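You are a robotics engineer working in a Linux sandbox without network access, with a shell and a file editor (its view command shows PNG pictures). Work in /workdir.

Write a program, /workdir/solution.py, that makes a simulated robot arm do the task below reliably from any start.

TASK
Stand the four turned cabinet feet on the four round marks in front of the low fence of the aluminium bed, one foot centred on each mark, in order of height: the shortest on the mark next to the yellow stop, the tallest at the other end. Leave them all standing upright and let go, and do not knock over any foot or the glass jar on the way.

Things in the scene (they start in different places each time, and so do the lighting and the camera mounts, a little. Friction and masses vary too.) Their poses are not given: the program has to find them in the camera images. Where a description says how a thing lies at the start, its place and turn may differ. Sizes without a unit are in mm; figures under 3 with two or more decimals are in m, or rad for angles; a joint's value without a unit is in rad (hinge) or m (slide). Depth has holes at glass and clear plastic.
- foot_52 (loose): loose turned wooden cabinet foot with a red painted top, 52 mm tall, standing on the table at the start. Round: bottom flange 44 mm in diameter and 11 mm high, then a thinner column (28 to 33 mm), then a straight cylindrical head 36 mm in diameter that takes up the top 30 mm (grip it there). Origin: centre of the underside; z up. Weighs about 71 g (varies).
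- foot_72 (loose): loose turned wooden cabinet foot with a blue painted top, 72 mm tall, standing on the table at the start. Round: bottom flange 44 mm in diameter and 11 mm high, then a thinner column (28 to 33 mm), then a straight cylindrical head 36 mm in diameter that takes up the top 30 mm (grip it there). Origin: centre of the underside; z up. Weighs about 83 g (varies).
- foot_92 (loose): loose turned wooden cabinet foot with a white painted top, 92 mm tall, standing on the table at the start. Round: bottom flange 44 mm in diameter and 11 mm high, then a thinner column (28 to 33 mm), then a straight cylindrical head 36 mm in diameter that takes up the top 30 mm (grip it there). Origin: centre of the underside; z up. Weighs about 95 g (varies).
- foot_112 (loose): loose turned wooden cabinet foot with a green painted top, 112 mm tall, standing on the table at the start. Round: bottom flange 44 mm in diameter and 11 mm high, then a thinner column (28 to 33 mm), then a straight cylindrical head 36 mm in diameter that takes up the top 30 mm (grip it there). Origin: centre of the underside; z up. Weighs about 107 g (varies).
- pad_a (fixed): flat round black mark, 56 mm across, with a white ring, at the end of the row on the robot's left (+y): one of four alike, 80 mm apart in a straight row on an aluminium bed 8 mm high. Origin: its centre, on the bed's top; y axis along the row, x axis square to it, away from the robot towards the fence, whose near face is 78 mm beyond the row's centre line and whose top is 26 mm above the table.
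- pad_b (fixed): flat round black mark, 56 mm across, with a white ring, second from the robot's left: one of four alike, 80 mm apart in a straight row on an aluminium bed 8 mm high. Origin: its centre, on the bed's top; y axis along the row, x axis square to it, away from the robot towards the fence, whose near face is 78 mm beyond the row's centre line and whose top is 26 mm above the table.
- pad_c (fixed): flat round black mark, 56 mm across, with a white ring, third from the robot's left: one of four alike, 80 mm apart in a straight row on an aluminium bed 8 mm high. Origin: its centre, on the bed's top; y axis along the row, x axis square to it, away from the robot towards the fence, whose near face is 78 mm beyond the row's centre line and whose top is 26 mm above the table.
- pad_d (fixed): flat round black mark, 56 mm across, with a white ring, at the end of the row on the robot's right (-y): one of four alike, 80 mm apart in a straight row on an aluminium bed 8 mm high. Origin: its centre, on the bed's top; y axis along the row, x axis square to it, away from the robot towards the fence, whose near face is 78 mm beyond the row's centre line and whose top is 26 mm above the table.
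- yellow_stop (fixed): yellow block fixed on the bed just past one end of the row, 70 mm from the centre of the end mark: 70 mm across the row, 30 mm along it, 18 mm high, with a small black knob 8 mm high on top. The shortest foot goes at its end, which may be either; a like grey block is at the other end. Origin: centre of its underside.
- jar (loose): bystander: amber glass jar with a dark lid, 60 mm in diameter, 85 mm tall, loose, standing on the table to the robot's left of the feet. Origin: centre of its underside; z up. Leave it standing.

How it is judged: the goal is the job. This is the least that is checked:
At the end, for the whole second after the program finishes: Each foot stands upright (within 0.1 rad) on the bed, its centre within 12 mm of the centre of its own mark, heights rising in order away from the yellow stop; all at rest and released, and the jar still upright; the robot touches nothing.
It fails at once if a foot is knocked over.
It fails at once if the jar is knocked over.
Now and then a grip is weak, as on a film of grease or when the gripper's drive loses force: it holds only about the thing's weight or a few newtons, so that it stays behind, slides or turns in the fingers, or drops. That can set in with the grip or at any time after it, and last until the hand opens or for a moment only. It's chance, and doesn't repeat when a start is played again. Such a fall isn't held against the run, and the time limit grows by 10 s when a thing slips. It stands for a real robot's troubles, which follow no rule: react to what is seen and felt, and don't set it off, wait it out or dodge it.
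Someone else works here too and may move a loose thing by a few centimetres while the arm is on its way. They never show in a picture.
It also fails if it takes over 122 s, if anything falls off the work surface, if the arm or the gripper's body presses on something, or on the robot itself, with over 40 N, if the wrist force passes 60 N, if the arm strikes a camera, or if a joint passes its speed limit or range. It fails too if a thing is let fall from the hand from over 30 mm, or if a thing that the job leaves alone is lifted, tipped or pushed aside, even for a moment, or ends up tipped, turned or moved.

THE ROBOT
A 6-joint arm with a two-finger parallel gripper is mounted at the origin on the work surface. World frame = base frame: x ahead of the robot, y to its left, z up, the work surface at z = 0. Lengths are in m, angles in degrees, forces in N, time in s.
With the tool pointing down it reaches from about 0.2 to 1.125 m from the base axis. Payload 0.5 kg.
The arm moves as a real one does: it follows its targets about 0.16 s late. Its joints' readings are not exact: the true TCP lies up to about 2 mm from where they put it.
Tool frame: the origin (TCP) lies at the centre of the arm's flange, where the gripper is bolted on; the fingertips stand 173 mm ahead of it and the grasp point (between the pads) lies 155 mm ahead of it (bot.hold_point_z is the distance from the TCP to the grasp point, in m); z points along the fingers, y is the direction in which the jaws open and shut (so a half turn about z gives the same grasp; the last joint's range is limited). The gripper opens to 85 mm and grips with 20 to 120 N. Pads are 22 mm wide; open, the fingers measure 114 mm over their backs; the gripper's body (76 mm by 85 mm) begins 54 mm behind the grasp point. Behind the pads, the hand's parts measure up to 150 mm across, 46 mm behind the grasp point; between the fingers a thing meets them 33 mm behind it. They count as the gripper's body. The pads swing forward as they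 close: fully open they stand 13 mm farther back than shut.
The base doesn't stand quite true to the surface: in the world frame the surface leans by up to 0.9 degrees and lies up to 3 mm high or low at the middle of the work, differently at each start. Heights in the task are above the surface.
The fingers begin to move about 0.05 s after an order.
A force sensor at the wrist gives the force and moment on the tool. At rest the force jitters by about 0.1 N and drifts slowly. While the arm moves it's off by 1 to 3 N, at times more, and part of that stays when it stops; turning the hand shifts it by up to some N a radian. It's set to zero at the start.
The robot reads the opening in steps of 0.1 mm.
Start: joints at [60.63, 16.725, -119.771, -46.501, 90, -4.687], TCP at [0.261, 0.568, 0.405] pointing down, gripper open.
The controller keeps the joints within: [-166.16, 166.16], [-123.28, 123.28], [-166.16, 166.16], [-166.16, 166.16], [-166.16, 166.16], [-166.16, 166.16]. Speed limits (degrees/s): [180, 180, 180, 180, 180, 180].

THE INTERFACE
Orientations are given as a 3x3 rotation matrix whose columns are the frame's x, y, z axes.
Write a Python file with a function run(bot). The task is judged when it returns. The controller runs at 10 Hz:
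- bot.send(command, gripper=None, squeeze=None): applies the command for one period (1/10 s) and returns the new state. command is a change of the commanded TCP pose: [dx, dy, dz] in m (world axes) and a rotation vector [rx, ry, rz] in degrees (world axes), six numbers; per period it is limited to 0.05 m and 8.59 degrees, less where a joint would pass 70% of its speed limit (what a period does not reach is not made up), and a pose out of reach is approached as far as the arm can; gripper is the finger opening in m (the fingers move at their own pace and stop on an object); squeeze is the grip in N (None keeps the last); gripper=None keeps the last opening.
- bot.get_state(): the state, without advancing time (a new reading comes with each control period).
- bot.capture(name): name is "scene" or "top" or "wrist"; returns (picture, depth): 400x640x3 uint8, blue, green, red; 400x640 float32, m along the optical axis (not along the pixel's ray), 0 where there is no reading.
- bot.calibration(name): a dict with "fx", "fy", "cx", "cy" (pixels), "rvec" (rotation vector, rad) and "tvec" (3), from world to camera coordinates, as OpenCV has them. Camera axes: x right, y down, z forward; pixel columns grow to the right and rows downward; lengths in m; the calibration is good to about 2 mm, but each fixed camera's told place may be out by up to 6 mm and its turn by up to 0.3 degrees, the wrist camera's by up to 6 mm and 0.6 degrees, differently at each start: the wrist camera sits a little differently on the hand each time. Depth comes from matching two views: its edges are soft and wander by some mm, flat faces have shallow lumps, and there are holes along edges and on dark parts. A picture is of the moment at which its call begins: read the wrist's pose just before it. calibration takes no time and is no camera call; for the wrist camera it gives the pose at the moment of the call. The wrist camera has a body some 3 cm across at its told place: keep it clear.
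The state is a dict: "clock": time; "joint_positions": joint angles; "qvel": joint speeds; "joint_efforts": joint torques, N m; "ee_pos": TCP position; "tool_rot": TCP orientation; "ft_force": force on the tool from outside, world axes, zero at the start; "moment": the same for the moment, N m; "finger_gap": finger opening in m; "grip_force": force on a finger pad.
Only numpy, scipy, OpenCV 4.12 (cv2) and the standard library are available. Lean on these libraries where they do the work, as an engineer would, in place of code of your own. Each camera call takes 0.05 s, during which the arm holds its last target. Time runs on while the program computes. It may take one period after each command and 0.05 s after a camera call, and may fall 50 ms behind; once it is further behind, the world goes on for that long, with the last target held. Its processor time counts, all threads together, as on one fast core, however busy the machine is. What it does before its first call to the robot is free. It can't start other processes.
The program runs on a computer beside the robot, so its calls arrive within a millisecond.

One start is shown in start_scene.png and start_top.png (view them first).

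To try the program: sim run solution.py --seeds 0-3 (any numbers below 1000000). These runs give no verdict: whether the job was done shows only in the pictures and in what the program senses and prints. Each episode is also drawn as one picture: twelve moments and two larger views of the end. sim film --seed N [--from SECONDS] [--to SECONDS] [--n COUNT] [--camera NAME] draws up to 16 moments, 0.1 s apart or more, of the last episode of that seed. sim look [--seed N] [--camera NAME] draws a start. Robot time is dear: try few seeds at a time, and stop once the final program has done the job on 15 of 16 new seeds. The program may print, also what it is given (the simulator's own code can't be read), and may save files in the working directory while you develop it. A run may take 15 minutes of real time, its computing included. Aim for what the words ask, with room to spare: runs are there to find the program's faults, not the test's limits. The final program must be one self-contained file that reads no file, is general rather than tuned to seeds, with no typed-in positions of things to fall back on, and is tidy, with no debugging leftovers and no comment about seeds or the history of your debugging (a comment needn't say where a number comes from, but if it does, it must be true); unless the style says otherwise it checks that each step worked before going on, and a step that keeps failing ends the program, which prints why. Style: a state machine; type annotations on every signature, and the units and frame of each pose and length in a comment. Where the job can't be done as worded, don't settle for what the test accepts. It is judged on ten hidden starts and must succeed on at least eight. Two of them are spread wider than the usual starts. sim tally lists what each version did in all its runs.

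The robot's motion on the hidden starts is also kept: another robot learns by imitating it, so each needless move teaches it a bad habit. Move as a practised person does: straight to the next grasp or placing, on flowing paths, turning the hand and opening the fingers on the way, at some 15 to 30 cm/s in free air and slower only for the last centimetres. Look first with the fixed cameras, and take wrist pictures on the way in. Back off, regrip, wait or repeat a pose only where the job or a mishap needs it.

View /workdir/start_scene.png

View /workdir/start_top.png

```bash
cd /workdir; ls -la; sim --help; sim run --help; sim look --help; sim film --help; nproc; python3 -V
```

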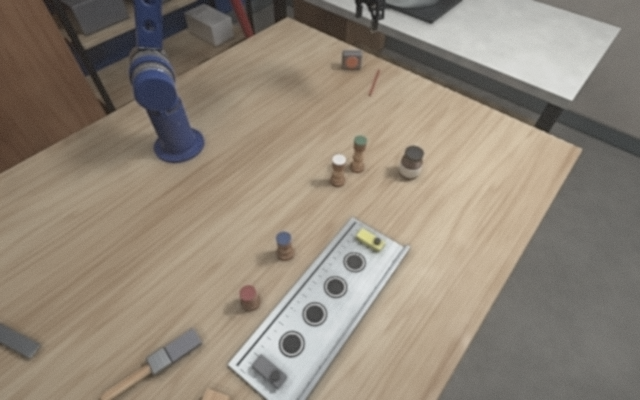

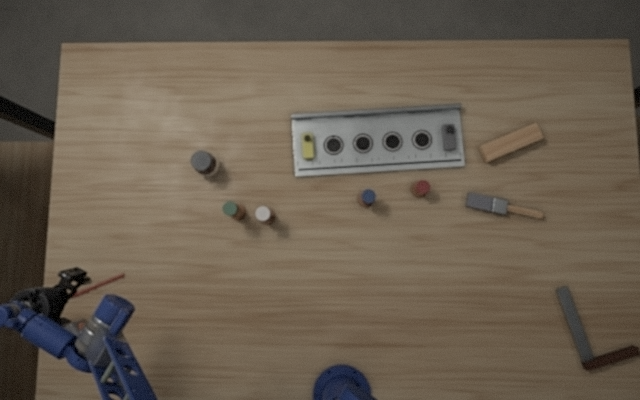

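```text
total 652
drwxr-xr-x  3 agent agent   4096 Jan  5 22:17 .
drwxr-xr-x 23 root  root    4096 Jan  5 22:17 ..
drwxr-xr-x  2 agent agent   4096 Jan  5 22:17 pics
-rw-r--r--  1 agent agent 334670 Jan  1  1970 start_scene.png
-rw-r--r--  1 agent agent 318493 Jan  1  1970 start_top.png
usage: sim [-h] {run,look,film,tally} ...

positional arguments:
  {run,look,film,tally}

options:
  -h, --help            show this help message and exit
usage: sim run [-h] [--seeds SEEDS] [--film] program

positional arguments:
  program

options:
  -h, --help     show this help message and exit
  --seeds SEEDS
  --film
usage: sim look [-h] [--seed SEED] [--camera CAMERA]

options:
  -h, --help       show this help message and exit
  --seed SEED
  --camera CAMERA
usage: sim film [-h] [--seed SEED] [--from START] [--to STOP] [--n N]
                [--camera CAMERA]

options:
  -h, --help       show this help message and exit
  --seed SEED
  --from START
  --to STOP
  --n N
  --camera CAMERA
4
Python 3.13.15
```

```bash
cd /workdir; mkdir -p data; cat > grab.py <<'E'
import numpy as np, pickle, time
def run(bot):
    d={'s':bot.get_state(),'h':bot.hold_point_z}
    for n in ('top','scene','wrist'):
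        d[n]=(bot.calibration(n),)+tuple(bot.capture(n))
    d['top2']=(bot.calibration('top'),)+tuple(bot.capture('top'))
    k='%.4f'%d['top'][0]['tvec'][0]
    print(k,d['s'],d['h'],[d[n][0] for n in ('top','scene','wrist')])
    pickle.dump(d,open('data/s_%s.pkl'%k,'wb'))
E
sim run grab.py --seeds 0-7; ls data pics
```

```text
seed 0: ran (1.5 s)
  peaks (forces smoothed over 0.04 s; joint_speed as a share of its limit): {'wrist_N': 0.06, 'joint_speed': 0.0}
  printed:
    0.0619 {'clock': 0.0, 'joint_positions': array([  60.62970318,   16.76956917, -119.8459825 ,  -46.47038667,
             90.00037628,   -4.6892417 ]), 'qvel': array([ 0.02326056,  0.00770993, -0.10869413, -0.03116147, -0.06089906,
            0.00254714]), 'joint_efforts': array([-5.42542243e-02, -2.30359566e+01,  9.16751626e+00, -1.75536859e+00,
           -5.14725548e-03,  2.50178103e-03]), 'ee_pos': array([0.26081378, 0.5675808 , 0.40356487]), 'tool_rot': array([[ 4.17565084e-01,  9.08646159e-01, -1.24833464e-03],
           [ 9.08643509e-01, -4.17566895e-01, -2.20473472e-03],
           [-2.52458695e-03, -2.13670927e-04, -9.99996790e-01]]), 'ft_force': array([0., 0., 0.]), 'moment': array([-4.84563439e-05, -6.81796240e-04,  4.12425636e-04]), 'grip_force': 0.0, 'finger_gap': 0.085436} 0.1547 [{'fx': 441.57830687859183, 'fy': 441.57830687859183, 'cx': 310.831147244501, 'cy': 197.73063156378782, 'rvec': array([ 2.14458785, -2.16124909,  0.13071947]), 'tvec': array([0.06189165, 0.50567714, 1.11883965])}, {'fx': 377.60178688959485, 'fy': 377.60178688959485, 'cx': 321.07739373058257, 'cy': 200.73456501982213, 'rvec': array([ 2.39402221,  0.85208028, -0.26605907]), 'tvec': array([-0.42760013, -0.18647773,  1.17536199])}, {'fx': 391.6159123424085, 'fy': 391.6159123424085, 'cx': 325.99253438915093, 'cy': 199.32709154295205, 'rvec': array([-2.7565547 ,  0.60385286,  0.0992444 ]), 'tvec': array([-0.00689968,  0.54975755,  0.58039987])}]
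seed 1: ran (1.5 s)
  peaks (forces smoothed over 0.04 s; joint_speed as a share of its limit): {'wrist_N': 0.16, 'joint_speed': 0.0}
  printed:
    0.0831 {'clock': 0.0, 'joint_positions': array([  60.63148024,   16.77010224, -119.84284947,  -46.4712192 ,
             90.00090432,   -4.68622831]), 'qvel': array([-0.00715496,  0.04274417, -0.11094943,  0.08120917,  0.10013102,
            0.04208781]), 'joint_efforts': array([-2.05009728e-01, -2.27274789e+01,  1.33601418e+01, -1.76626932e+00,
           -3.33339177e-03,  5.85206340e-03]), 'ee_pos': array([0.26080685, 0.56760859, 0.40358645]), 'tool_rot': array([[ 4.17584765e-01,  9.08637144e-01, -1.22691754e-03],
           [ 9.08634631e-01, -4.17586511e-01, -2.14804467e-03],
           [-2.46413739e-03, -2.17829036e-04, -9.99996940e-01]]), 'ft_force': array([0., 0., 0.]), 'moment': array([0.00790241, 0.00526797, 0.00297771]), 'grip_force': 0.0, 'finger_gap': 0.085436} 0.1547 [{'fx': 441.57830687859183, 'fy': 441.57830687859183, 'cx': 310.831147244501, 'cy': 197.73063156378782, 'rvec': array([ 2.13488   , -2.17844261,  0.13284269]), 'tvec': array([0.0831024 , 0.50072477, 1.1410508 ])}, {'fx': 377.60178688959485, 'fy': 377.60178688959485, 'cx': 321.07739373058257, 'cy': 200.73456501982213, 'rvec': array([ 2.36682701,  0.80816738, -0.28334188]), 'tvec': array([-0.43989212, -0.16765407,  1.15804483])}, {'fx': 391.6159123424085, 'fy': 391.6159123424085, 'cx': 325.99253438915093, 'cy': 199.32709154295205, 'rvec': array([-2.75701193,  0.60394938,  0.09905849]), 'tvec': array([-0.0069379 ,  0.55012525,  0.58044792])}]
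seed 2: ran (1.5 s)
  peaks (forces smoothed over 0.04 s; joint_speed as a share of its limit): {'wrist_N': 0.07, 'joint_speed': 0.0}
  printed:
    0.0519 {'clock': 0.0, 'joint_positions': array([  60.63221922,   16.77076934, -119.84658929,  -46.47050302,
             89.99940428,   -4.68530831]), 'qvel': array([-0.01812933,  0.00849931, -0.07260147,  0.10834434,  0.03849145,
           -0.04662977]), 'joint_efforts': array([-1.69344834e-02, -2.31222644e+01,  9.13895416e+00, -1.75319196e+00,
           -3.47378940e-03, -4.50477228e-03]), 'ee_pos': array([0.26078918, 0.56759152, 0.40354724]), 'tool_rot': array([[ 4.17587523e-01,  9.08635847e-01, -1.24792388e-03],
           [ 9.08633111e-01, -4.17589340e-01, -2.23882398e-03],
           [-2.55539544e-03, -1.99000001e-04, -9.99996715e-01]]), 'ft_force': array([0., 0., 0.]), 'moment': array([-0.00012131,  0.00114805,  0.00086573]), 'grip_force': 0.0, 'finger_gap': 0.085436} 0.1547 [{'fx': 441.57830687859183, 'fy': 441.57830687859183, 'cx': 310.831147244501, 'cy': 197.73063156378782, 'rvec': array([ 2.17558335, -2.14199028,  0.16212934]), 'tvec': array([0.05189924, 0.50907247, 1.1402934 ])}, {'fx': 377.60178688959485, 'fy': 377.60178688959485, 'cx': 321.07739373058257, 'cy': 200.73456501982213, 'rvec': array([ 2.39830667,  0.8601468 , -0.28035028]), 'tvec': array([-0.42798823, -0.20749241,  1.17023546])}, {'fx': 391.6159123424085, 'fy': 391.6159123424085, 'cx': 325.99253438915093, 'cy': 199.32709154295205, 'rvec': array([-2.75655565,  0.60385733,  0.09924279]), 'tvec': array([-0.00692147,  0.54975774,  0.5804074 ])}]
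seed 3: ran (1.5 s)
  peaks (forces smoothed over 0.04 s; joint_speed as a share of its limit): {'wrist_N': 0.06, 'joint_speed': 0.0}
  printed:
    0.0729 {'clock': 0.0, 'joint_positions': array([  60.63008454,   16.77057654, -119.84758859,  -46.47067861,
             90.00175489,   -4.68682553]), 'qvel': array([-0.01601411,  0.06155827, -0.06557313,  0.08113377, -0.04815493,
           -0.03104942]), 'joint_efforts': array([ 2.22815383e-01, -2.31445320e+01,  9.12967236e+00, -1.74589553e+00,
            1.05829635e-02, -8.95595926e-04]), 'ee_pos': array([0.26080557, 0.56757655, 0.40354173]), 'tool_rot': array([[ 4.17597306e-01,  9.08631294e-01, -1.28916074e-03],
           [ 9.08628594e-01, -4.17599226e-01, -2.22825272e-03],
           [-2.56301268e-03, -2.40855978e-04, -9.99996686e-01]]), 'ft_force': array([0., 0., 0.]), 'moment': array([-0.00622113,  0.0009744 ,  0.00474252]), 'grip_force': 0.0, 'finger_gap': 0.085436} 0.1547 [{'fx': 441.57830687859183, 'fy': 441.57830687859183, 'cx': 310.831147244501, 'cy': 197.73063156378782, 'rvec': array([ 2.179535  , -2.13044836,  0.11175765]), 'tvec': array([0.07291876, 0.48716155, 1.14479419])}, {'fx': 377.60178688959485, 'fy': 377.60178688959485, 'cx': 321.07739373058257, 'cy': 200.73456501982213, 'rvec': array([ 2.398438  ,  0.86488898, -0.25932734]), 'tvec': array([-0.42674562, -0.21365073,  1.16956765])}, {'fx': 391.6159123424085, 'fy': 391.6159123424085, 'cx': 325.99253438915093, 'cy': 199.32709154295205, 'rvec': array([-2.75655164,  0.60388406,  0.09923594]), 'tvec': array([-0.00690985,  0.5497592 ,  0.58040175])}]
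seed 4: ran (1.5 s)
  peaks (forces smoothed over 0.04 s; joint_speed as a share of its limit): {'wrist_N': 0.05, 'joint_speed': 0.0}
  printed:
    0.0719 {'clock': 0.0, 'joint_positions': array([  60.63145534,   16.77015534, -119.84830525,  -46.46956519,
             90.00099852,   -4.68690311]), 'qvel': array([-0.00579347,  0.04333037, -0.05731109,  0.01183654, -0.04392332,
            0.00648567]), 'joint_efforts': array([-1.38260152e-01, -2.27412954e+01,  9.28705328e+00, -1.76360743e+00,
           -1.18623358e-02, -3.43436876e-03]), 'ee_pos': array([0.2607892 , 0.5675768 , 0.40353768]), 'tool_rot': array([[ 4.17574304e-01,  9.08641864e-01, -1.28966218e-03],
           [ 9.08639092e-01, -4.17576232e-01, -2.25618702e-03],
           [-2.58859825e-03, -2.29711747e-04, -9.99996623e-01]]), 'ft_force': array([0., 0., 0.]), 'moment': array([ 0.00110358, -0.00206406,  0.00965879]), 'grip_force': 0.0, 'finger_gap': 0.085436} 0.1547 [{'fx': 441.57830687859183, 'fy': 441.57830687859183, 'cx': 310.831147244501, 'cy': 197.73063156378782, 'rvec': array([ 2.16013211, -2.13635613,  0.12683899]), 'tvec': array([0.07193792, 0.50754764, 1.14345123])}, {'fx': 377.60178688959485, 'fy': 377.60178688959485, 'cx': 321.07739373058257, 'cy': 200.73456501982213, 'rvec': array([ 2.36984232,  0.86566526, -0.3114946 ]), 'tvec': array([-0.42278193, -0.16316408,  1.18164757])}, {'fx': 391.6159123424085, 'fy': 391.6159123424085, 'cx': 325.99253438915093, 'cy': 199.32709154295205, 'rvec': array([-2.75654381,  0.60384116,  0.09924961]), 'tvec': array([-0.0069076 ,  0.5497416 ,  0.58040286])}]
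seed 5: ran (1.5 s)
  peaks (forces smoothed over 0.04 s; joint_speed as a share of its limit): {'wrist_N': 0.06, 'joint_speed': 0.0}
  printed:
    0.0695 {'clock': 0.0, 'joint_positions': array([  60.63149172,   16.76960566, -119.84714693,  -46.47239772,
             90.00121623,   -4.68833818]), 'qvel': array([ 0.01990401,  0.08488964, -0.09765339,  0.09511216, -0.03091008,
            0.00435025]), 'joint_efforts': array([-8.24610568e-02, -1.78019557e+01,  9.12437828e+00, -1.74772034e+00,
           -1.36938391e-02,  2.91579077e-03]), 'ee_pos': array([0.26079258, 0.5675839 , 0.40356023]), 'tool_rot': array([[ 4.17551068e-01,  9.08652592e-01, -1.25410743e-03],
           [ 9.08649993e-01, -4.17552889e-01, -2.18526193e-03],
           [-2.50930010e-03, -2.27086257e-04, -9.99996826e-01]]), 'ft_force': array([0., 0., 0.]), 'moment': array([-0.00929553, -0.00326934, -0.00079304]), 'grip_force': 0.0, 'finger_gap': 0.085436} 0.1547 [{'fx': 441.57830687859183, 'fy': 441.57830687859183, 'cx': 310.831147244501, 'cy': 197.73063156378782, 'rvec': array([ 2.14328926, -2.17759455,  0.13821823]), 'tvec': array([0.06947134, 0.49358096, 1.13148507])}, {'fx': 377.60178688959485, 'fy': 377.60178688959485, 'cx': 321.07739373058257, 'cy': 200.73456501982213, 'rvec': array([ 2.38008958,  0.8382758 , -0.2517679 ]), 'tvec': array([-0.44204464, -0.19364688,  1.1644796 ])}, {'fx': 391.6159123424085, 'fy': 391.6159123424085, 'cx': 325.99253438915093, 'cy': 199.32709154295205, 'rvec': array([-2.7565586 ,  0.60385043,  0.09924449]), 'tvec': array([-0.00691449,  0.54975942,  0.58040519])}]
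seed 6: ran (1.5 s)
  peaks (forces smoothed over 0.04 s; joint_speed as a share of its limit): {'wrist_N': 0.05, 'joint_speed': 0.0}
  printed:
    0.0496 {'clock': 0.0, 'joint_positions': array([  60.63020812,   16.76888923, -119.84839467,  -46.47107879,
             89.99927251,   -4.68549304]), 'qvel': array([-0.01845389,  0.0734153 , -0.01788778, -0.04807626, -0.01811031,
            0.02881175]), 'joint_efforts': array([-2.00420956e-01, -2.28251381e+01,  9.25645085e+00, -1.75495565e+00,
           -3.66448669e-03,  2.81057558e-03]), 'ee_pos': array([0.26080102, 0.56756782, 0.40355459]), 'tool_rot': array([[ 4.17616501e-01,  9.08622540e-01, -1.24043006e-03],
           [ 9.08619824e-01, -4.17618297e-01, -2.23001398e-03],
           [-2.54426726e-03, -1.95788705e-04, -9.99996744e-01]]), 'ft_force': array([0., 0., 0.]), 'moment': array([ 0.00114973, -0.00622072,  0.00428941]), 'grip_force': 0.0, 'finger_gap': 0.085436} 0.1547 [{'fx': 441.57830687859183, 'fy': 441.57830687859183, 'cx': 310.831147244501, 'cy': 197.73063156378782, 'rvec': array([ 2.18336927, -2.15577511,  0.10878801]), 'tvec': array([0.04957695, 0.51025199, 1.14435518])}, {'fx': 377.60178688959485, 'fy': 377.60178688959485, 'cx': 321.07739373058257, 'cy': 200.73456501982213, 'rvec': array([ 2.38576815,  0.82592428, -0.27817346]), 'tvec': array([-0.43919716, -0.1693778 ,  1.1751715 ])}, {'fx': 391.6159123424085, 'fy': 391.6159123424085, 'cx': 325.99253438915093, 'cy': 199.32709154295205, 'rvec': array([-2.75654937,  0.60383477,  0.09925056]), 'tvec': array([-0.00690534,  0.54974377,  0.58040119])}]
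seed 7: ran (1.5 s)
  peaks (forces smoothed over 0.04 s; joint_speed as a share of its limit): {'wrist_N': 0.06, 'joint_speed': 0.0}
  printed:
    0.0676 {'clock': 0.0, 'joint_positions': array([  60.62959177,   16.77095557, -119.84716195,  -46.47277204,
             90.00079993,   -4.68798951]), 'qvel': array([-0.0218313 ,  0.01679107, -0.0377342 , -0.05378312,  0.06295847,
            0.00829582]), 'joint_efforts': array([ 4.56656157e-02, -2.32032600e+01,  9.10027087e+00, -1.73707786e+00,
           -5.88977495e-03, -8.71555469e-03]), 'ee_pos': array([0.26081358, 0.56757857, 0.4035464 ]), 'tool_rot': array([[ 4.17586706e-01,  9.08636211e-01, -1.25632760e-03],
           [ 9.08633566e-01, -4.17588537e-01, -2.20385088e-03],
           [-2.52712672e-03, -2.21242601e-04, -9.99996782e-01]]), 'ft_force': array([0., 0., 0.]), 'moment': array([ 0.00733065, -0.00255515, -0.00676842]), 'grip_force': 0.0, 'finger_gap': 0.085436} 0.1547 [{'fx': 441.57830687859183, 'fy': 441.57830687859183, 'cx': 310.831147244501, 'cy': 197.73063156378782, 'rvec': array([ 2.16200337, -2.10233182,  0.12874483]), 'tvec': array([0.06757781, 0.5016101 , 1.11383872])}, {'fx': 377.60178688959485, 'fy': 377.60178688959485, 'cx': 321.07739373058257, 'cy': 200.73456501982213, 'rvec': array([ 2.40172483,  0.78157685, -0.26496726]), 'tvec': array([-0.43888473, -0.17905582,  1.14208426])}, {'fx': 391.6159123424085, 'fy': 391.6159123424085, 'cx': 325.99253438915093, 'cy': 199.32709154295205, 'rvec': array([-2.75655675,  0.60386469,  0.09924046]), 'tvec': array([-0.00691711,  0.54975814,  0.58040484])}]
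8 run
data:
s_0.0496.pkl
s_0.0519.pkl
s_0.0619.pkl
s_0.0676.pkl
s_0.0695.pkl
s_0.0719.pkl
s_0.0729.pkl
s_0.0831.pkl

pics:
```

```bash
cd /workdir; cat > v.py <<'E'
import numpy as np, pickle, glob, cv2
def cloud(c,dep):
    R=cv2.Rodrigues(c['rvec'])[0]; v,u=np.mgrid[:400,:640]
    p=np.stack([(u-c['cx'])/c['fx']*dep,(v-c['cy'])/c['fy']*dep,dep],-1)
    return (p-c['tvec'])@R
if __name__=='__main__':
  D=[pickle.load(open(f,'rb')) for f in sorted(glob.glob('data/s_*'))]
  cv2.imwrite('a.png',np.vstack([np.hstack([d['top'][1] for d in D[i:i+2]]) for i in range(0,8,2)]))
  d=D[2]; rows=[]
  for n in('top','scene','wrist'):
    c,im,dep=d[n]; P=cloud(c,dep); h=cv2.applyColorMap(np.clip((P[...,2]+.02)/.14*255,0,255).astype('u1'),cv2.COLORMAP_TURBO); h[dep==0]=0
    rows.append(np.hstack([im,h]))
    R=cv2.Rodrigues(c['rvec'])[0]; print(n,-R.T@c['tvec'])
  T=d['s']['tool_rot']; print(T.T@(-R.T@c['tvec']-d['s']['ee_pos']),T.T@R.T)
  cv2.imwrite('b.png',np.vstack(rows))
E
python3 v.py
```

View /workdir/a.png

View /workdir/b.png

```text
top [0.3600988  0.0517571  1.17430497]
scene [ 0.85513895 -0.38251335  0.84941895]
wrist [0.30165479 0.63891112 0.37408815]
[0.08194203 0.00733115 0.02926837] [[-5.51716259e-04 -9.48280641e-01 -3.17432704e-01]
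 [ 9.99999835e-01 -5.73475402e-04 -2.48888866e-05]
 [-1.58438198e-04 -3.17432665e-01  9.48280801e-01]]
```

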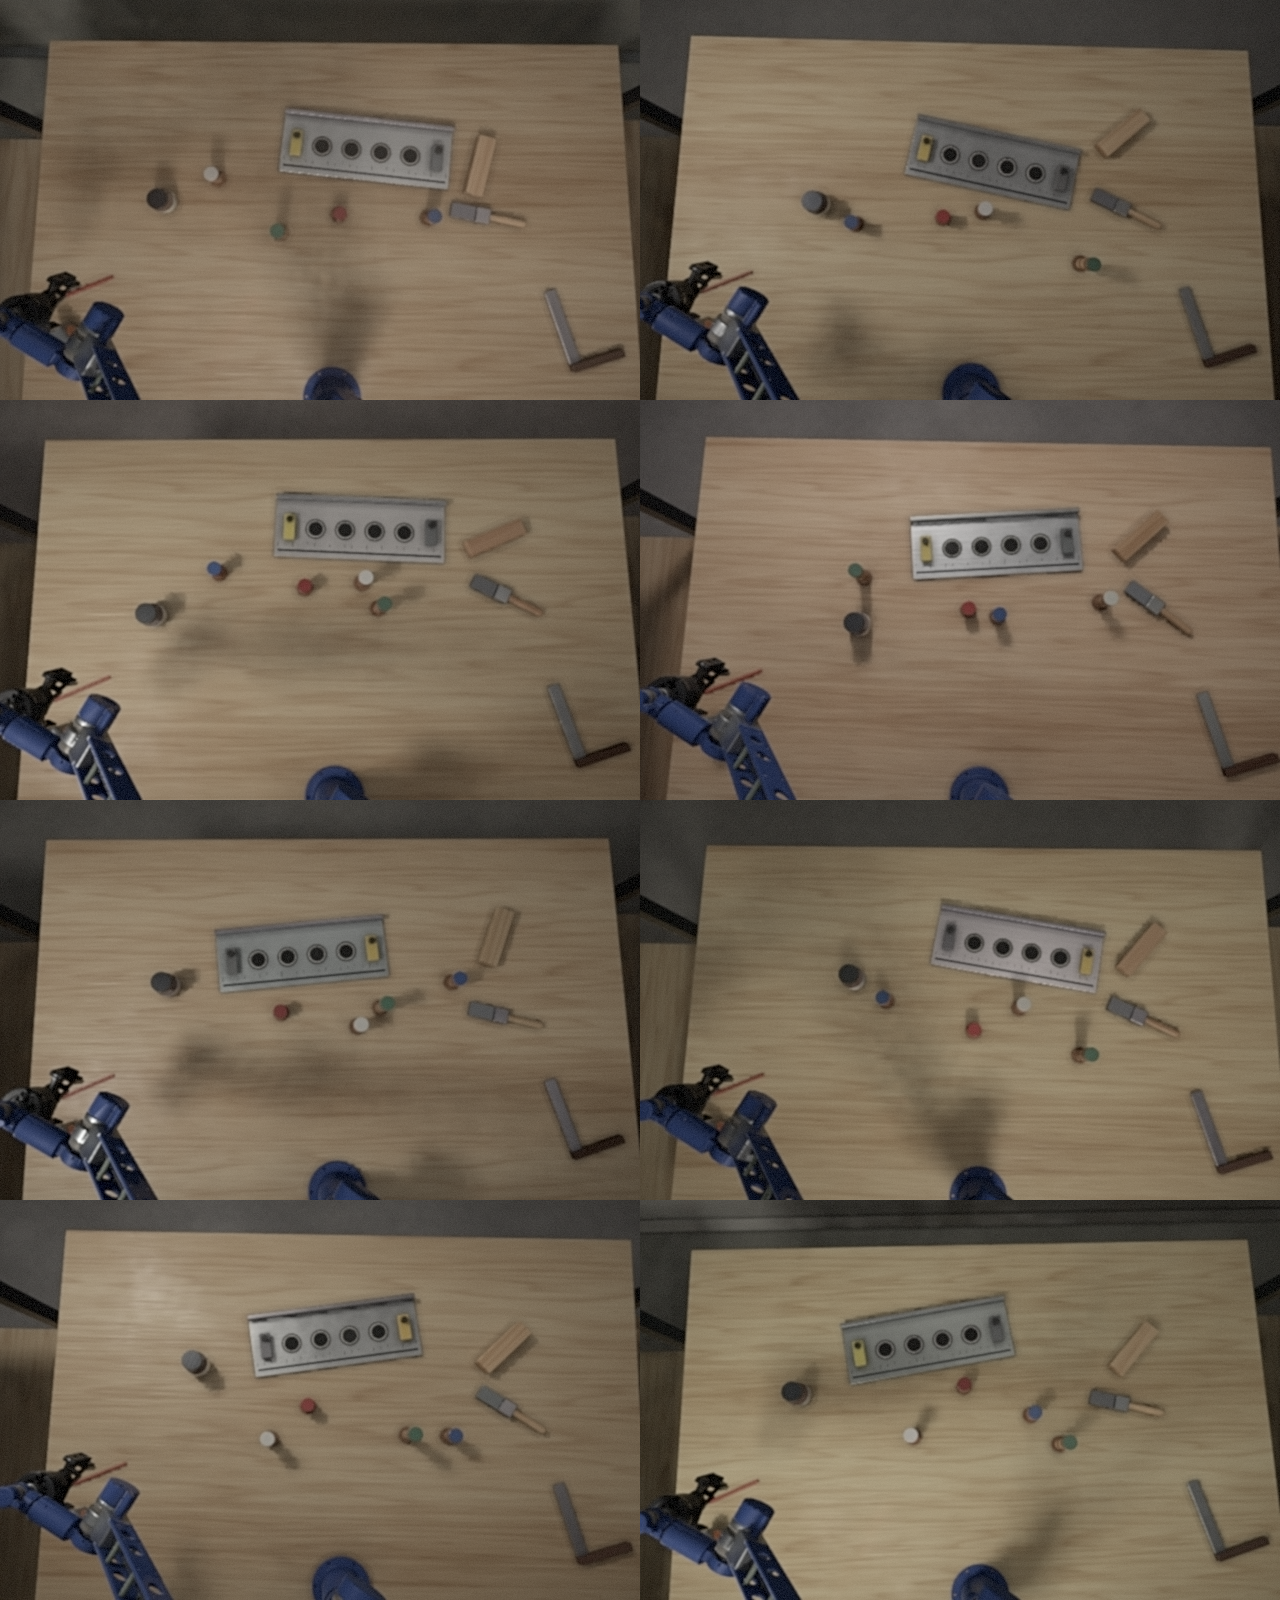

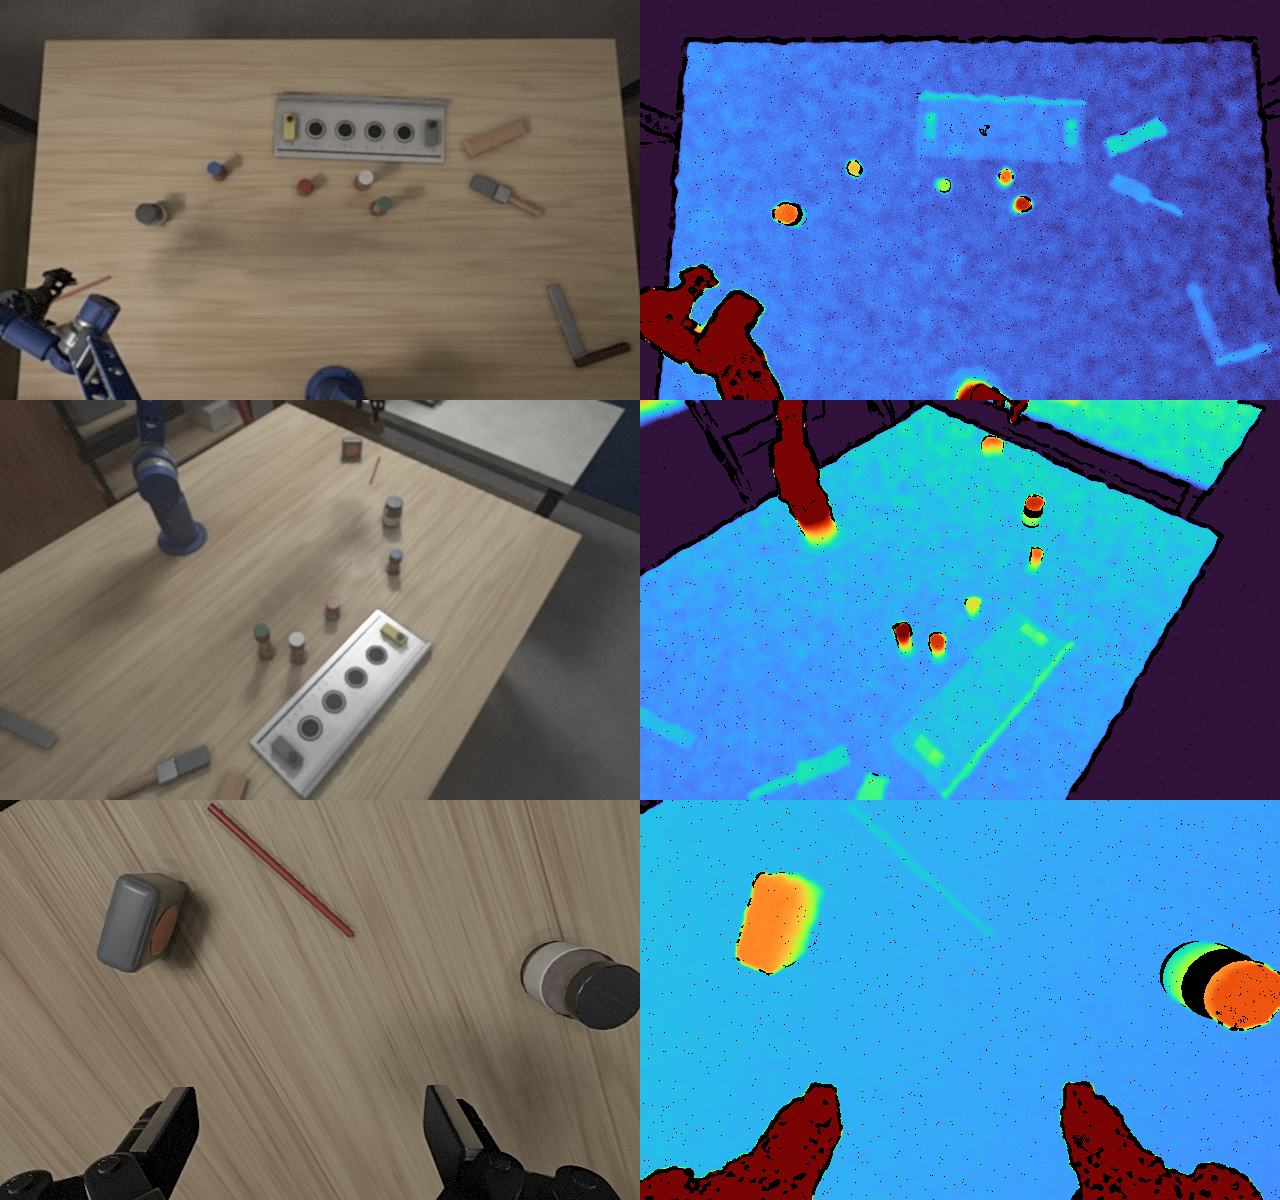

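```bash
cd /workdir; cat > v2.py <<'E'
from v import *
np.set_printoptions(precision=4,suppress=True)
for f in sorted(glob.glob('data/s_*')):
  d=pickle.load(open(f,'rb'))
  for n in('top','top2','scene','wrist'):
    c,im,dep=d[n]; P=cloud(c,dep)[dep>0]
    P=P[(abs(P[:,2])<.04)&(P[:,0]>.1)&(P[:,0]<.8)&(abs(P[:,1])<(.7 if n=='wrist' else .5))]
    c0=[.28,.5] if n=='wrist' else [.5,0]
    A=np.c_[P[:,:2]-c0,np.ones(len(P))]; k=np.ones(len(P),bool)
    for t in(.015,.008,.005,.004):
      w=np.linalg.lstsq(A[k],P[k,2],rcond=None)[0]; r=P[:,2]-A@w; k=abs(r)<t
    print(f[-10:],n,np.degrees(w[:2]),'%.1f %.1f'%(w[2]*1e3,r[k].std()*1e3))
D=[pickle.load(open(f,'rb')) for f in sorted(glob.glob('data/s_*'))]
cv2.imwrite('a.png',np.vstack([cv2.resize(D[i]['top'][1][90:260,130:490],None,fx=3.5,fy=3.5,interpolation=cv2.INTER_CUBIC) for i in (0,3)]))
E
python3 v2.py
```

View /workdir/a.png

```text
0.0496.pkl top [-0.4435 -0.1485] 0.4 2.1
0.0496.pkl top2 [-0.4499 -0.1397] 0.2 2.0
0.0496.pkl scene [-0.3349  0.139 ] 7.2 1.9
0.0496.pkl wrist [-0.9174  0.1069] 11.9 0.8
0.0519.pkl top [0.4016 0.5648] 5.2 2.0
0.0519.pkl top2 [0.4222 0.5644] 5.3 2.0
0.0519.pkl scene [0.1957 0.8789] -6.3 1.8
0.0519.pkl wrist [0.3683 0.5196] 5.5 0.9
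0.0619.pkl top [0.1273 0.5088] -1.8 2.0
0.0619.pkl top2 [0.1567 0.4942] -1.7 2.0
0.0619.pkl scene [0.0065 0.6684] 12.8 1.9
0.0619.pkl wrist [-0.5658  0.6143] 11.2 0.8
0.0676.pkl top [0.7477 0.6097] -1.3 2.0
0.0676.pkl top2 [0.7172 0.6302] -1.6 2.0
0.0676.pkl scene [0.346  0.7868] 2.9 1.8
0.0676.pkl wrist [0.277  0.3909] 8.6 0.8
0.0695.pkl top [0.0407 0.7687] -3.3 2.0
0.0695.pkl top2 [0.0726 0.7676] -3.2 2.1
0.0695.pkl scene [-0.1392  0.6763] -1.9 1.8
0.0695.pkl wrist [-0.0081  0.7763] 5.1 0.8
0.0719.pkl top [-0.4785 -0.2189] -5.2 2.1
0.0719.pkl top2 [-0.4916 -0.2043] -5.2 2.1
0.0719.pkl scene [-0.464  -0.1717] 5.8 1.9
0.0719.pkl wrist [-0.7622 -0.2246] 1.3 0.8
0.0729.pkl top [0.9844 0.0649] -1.1 2.1
0.0729.pkl top2 [0.9436 0.0652] -1.2 2.0
0.0729.pkl scene [0.9722 0.1759] -3.1 1.8
0.0729.pkl wrist [0.4854 0.2516] 1.0 0.8
0.0831.pkl top [-0.6586  0.2939] 3.3 2.1
0.0831.pkl top2 [-0.6538  0.2957] 3.1 2.0
0.0831.pkl scene [-0.5999  0.1827] -1.4 1.9
0.0831.pkl wrist [-0.9612 -0.0854] 4.8 0.8
```

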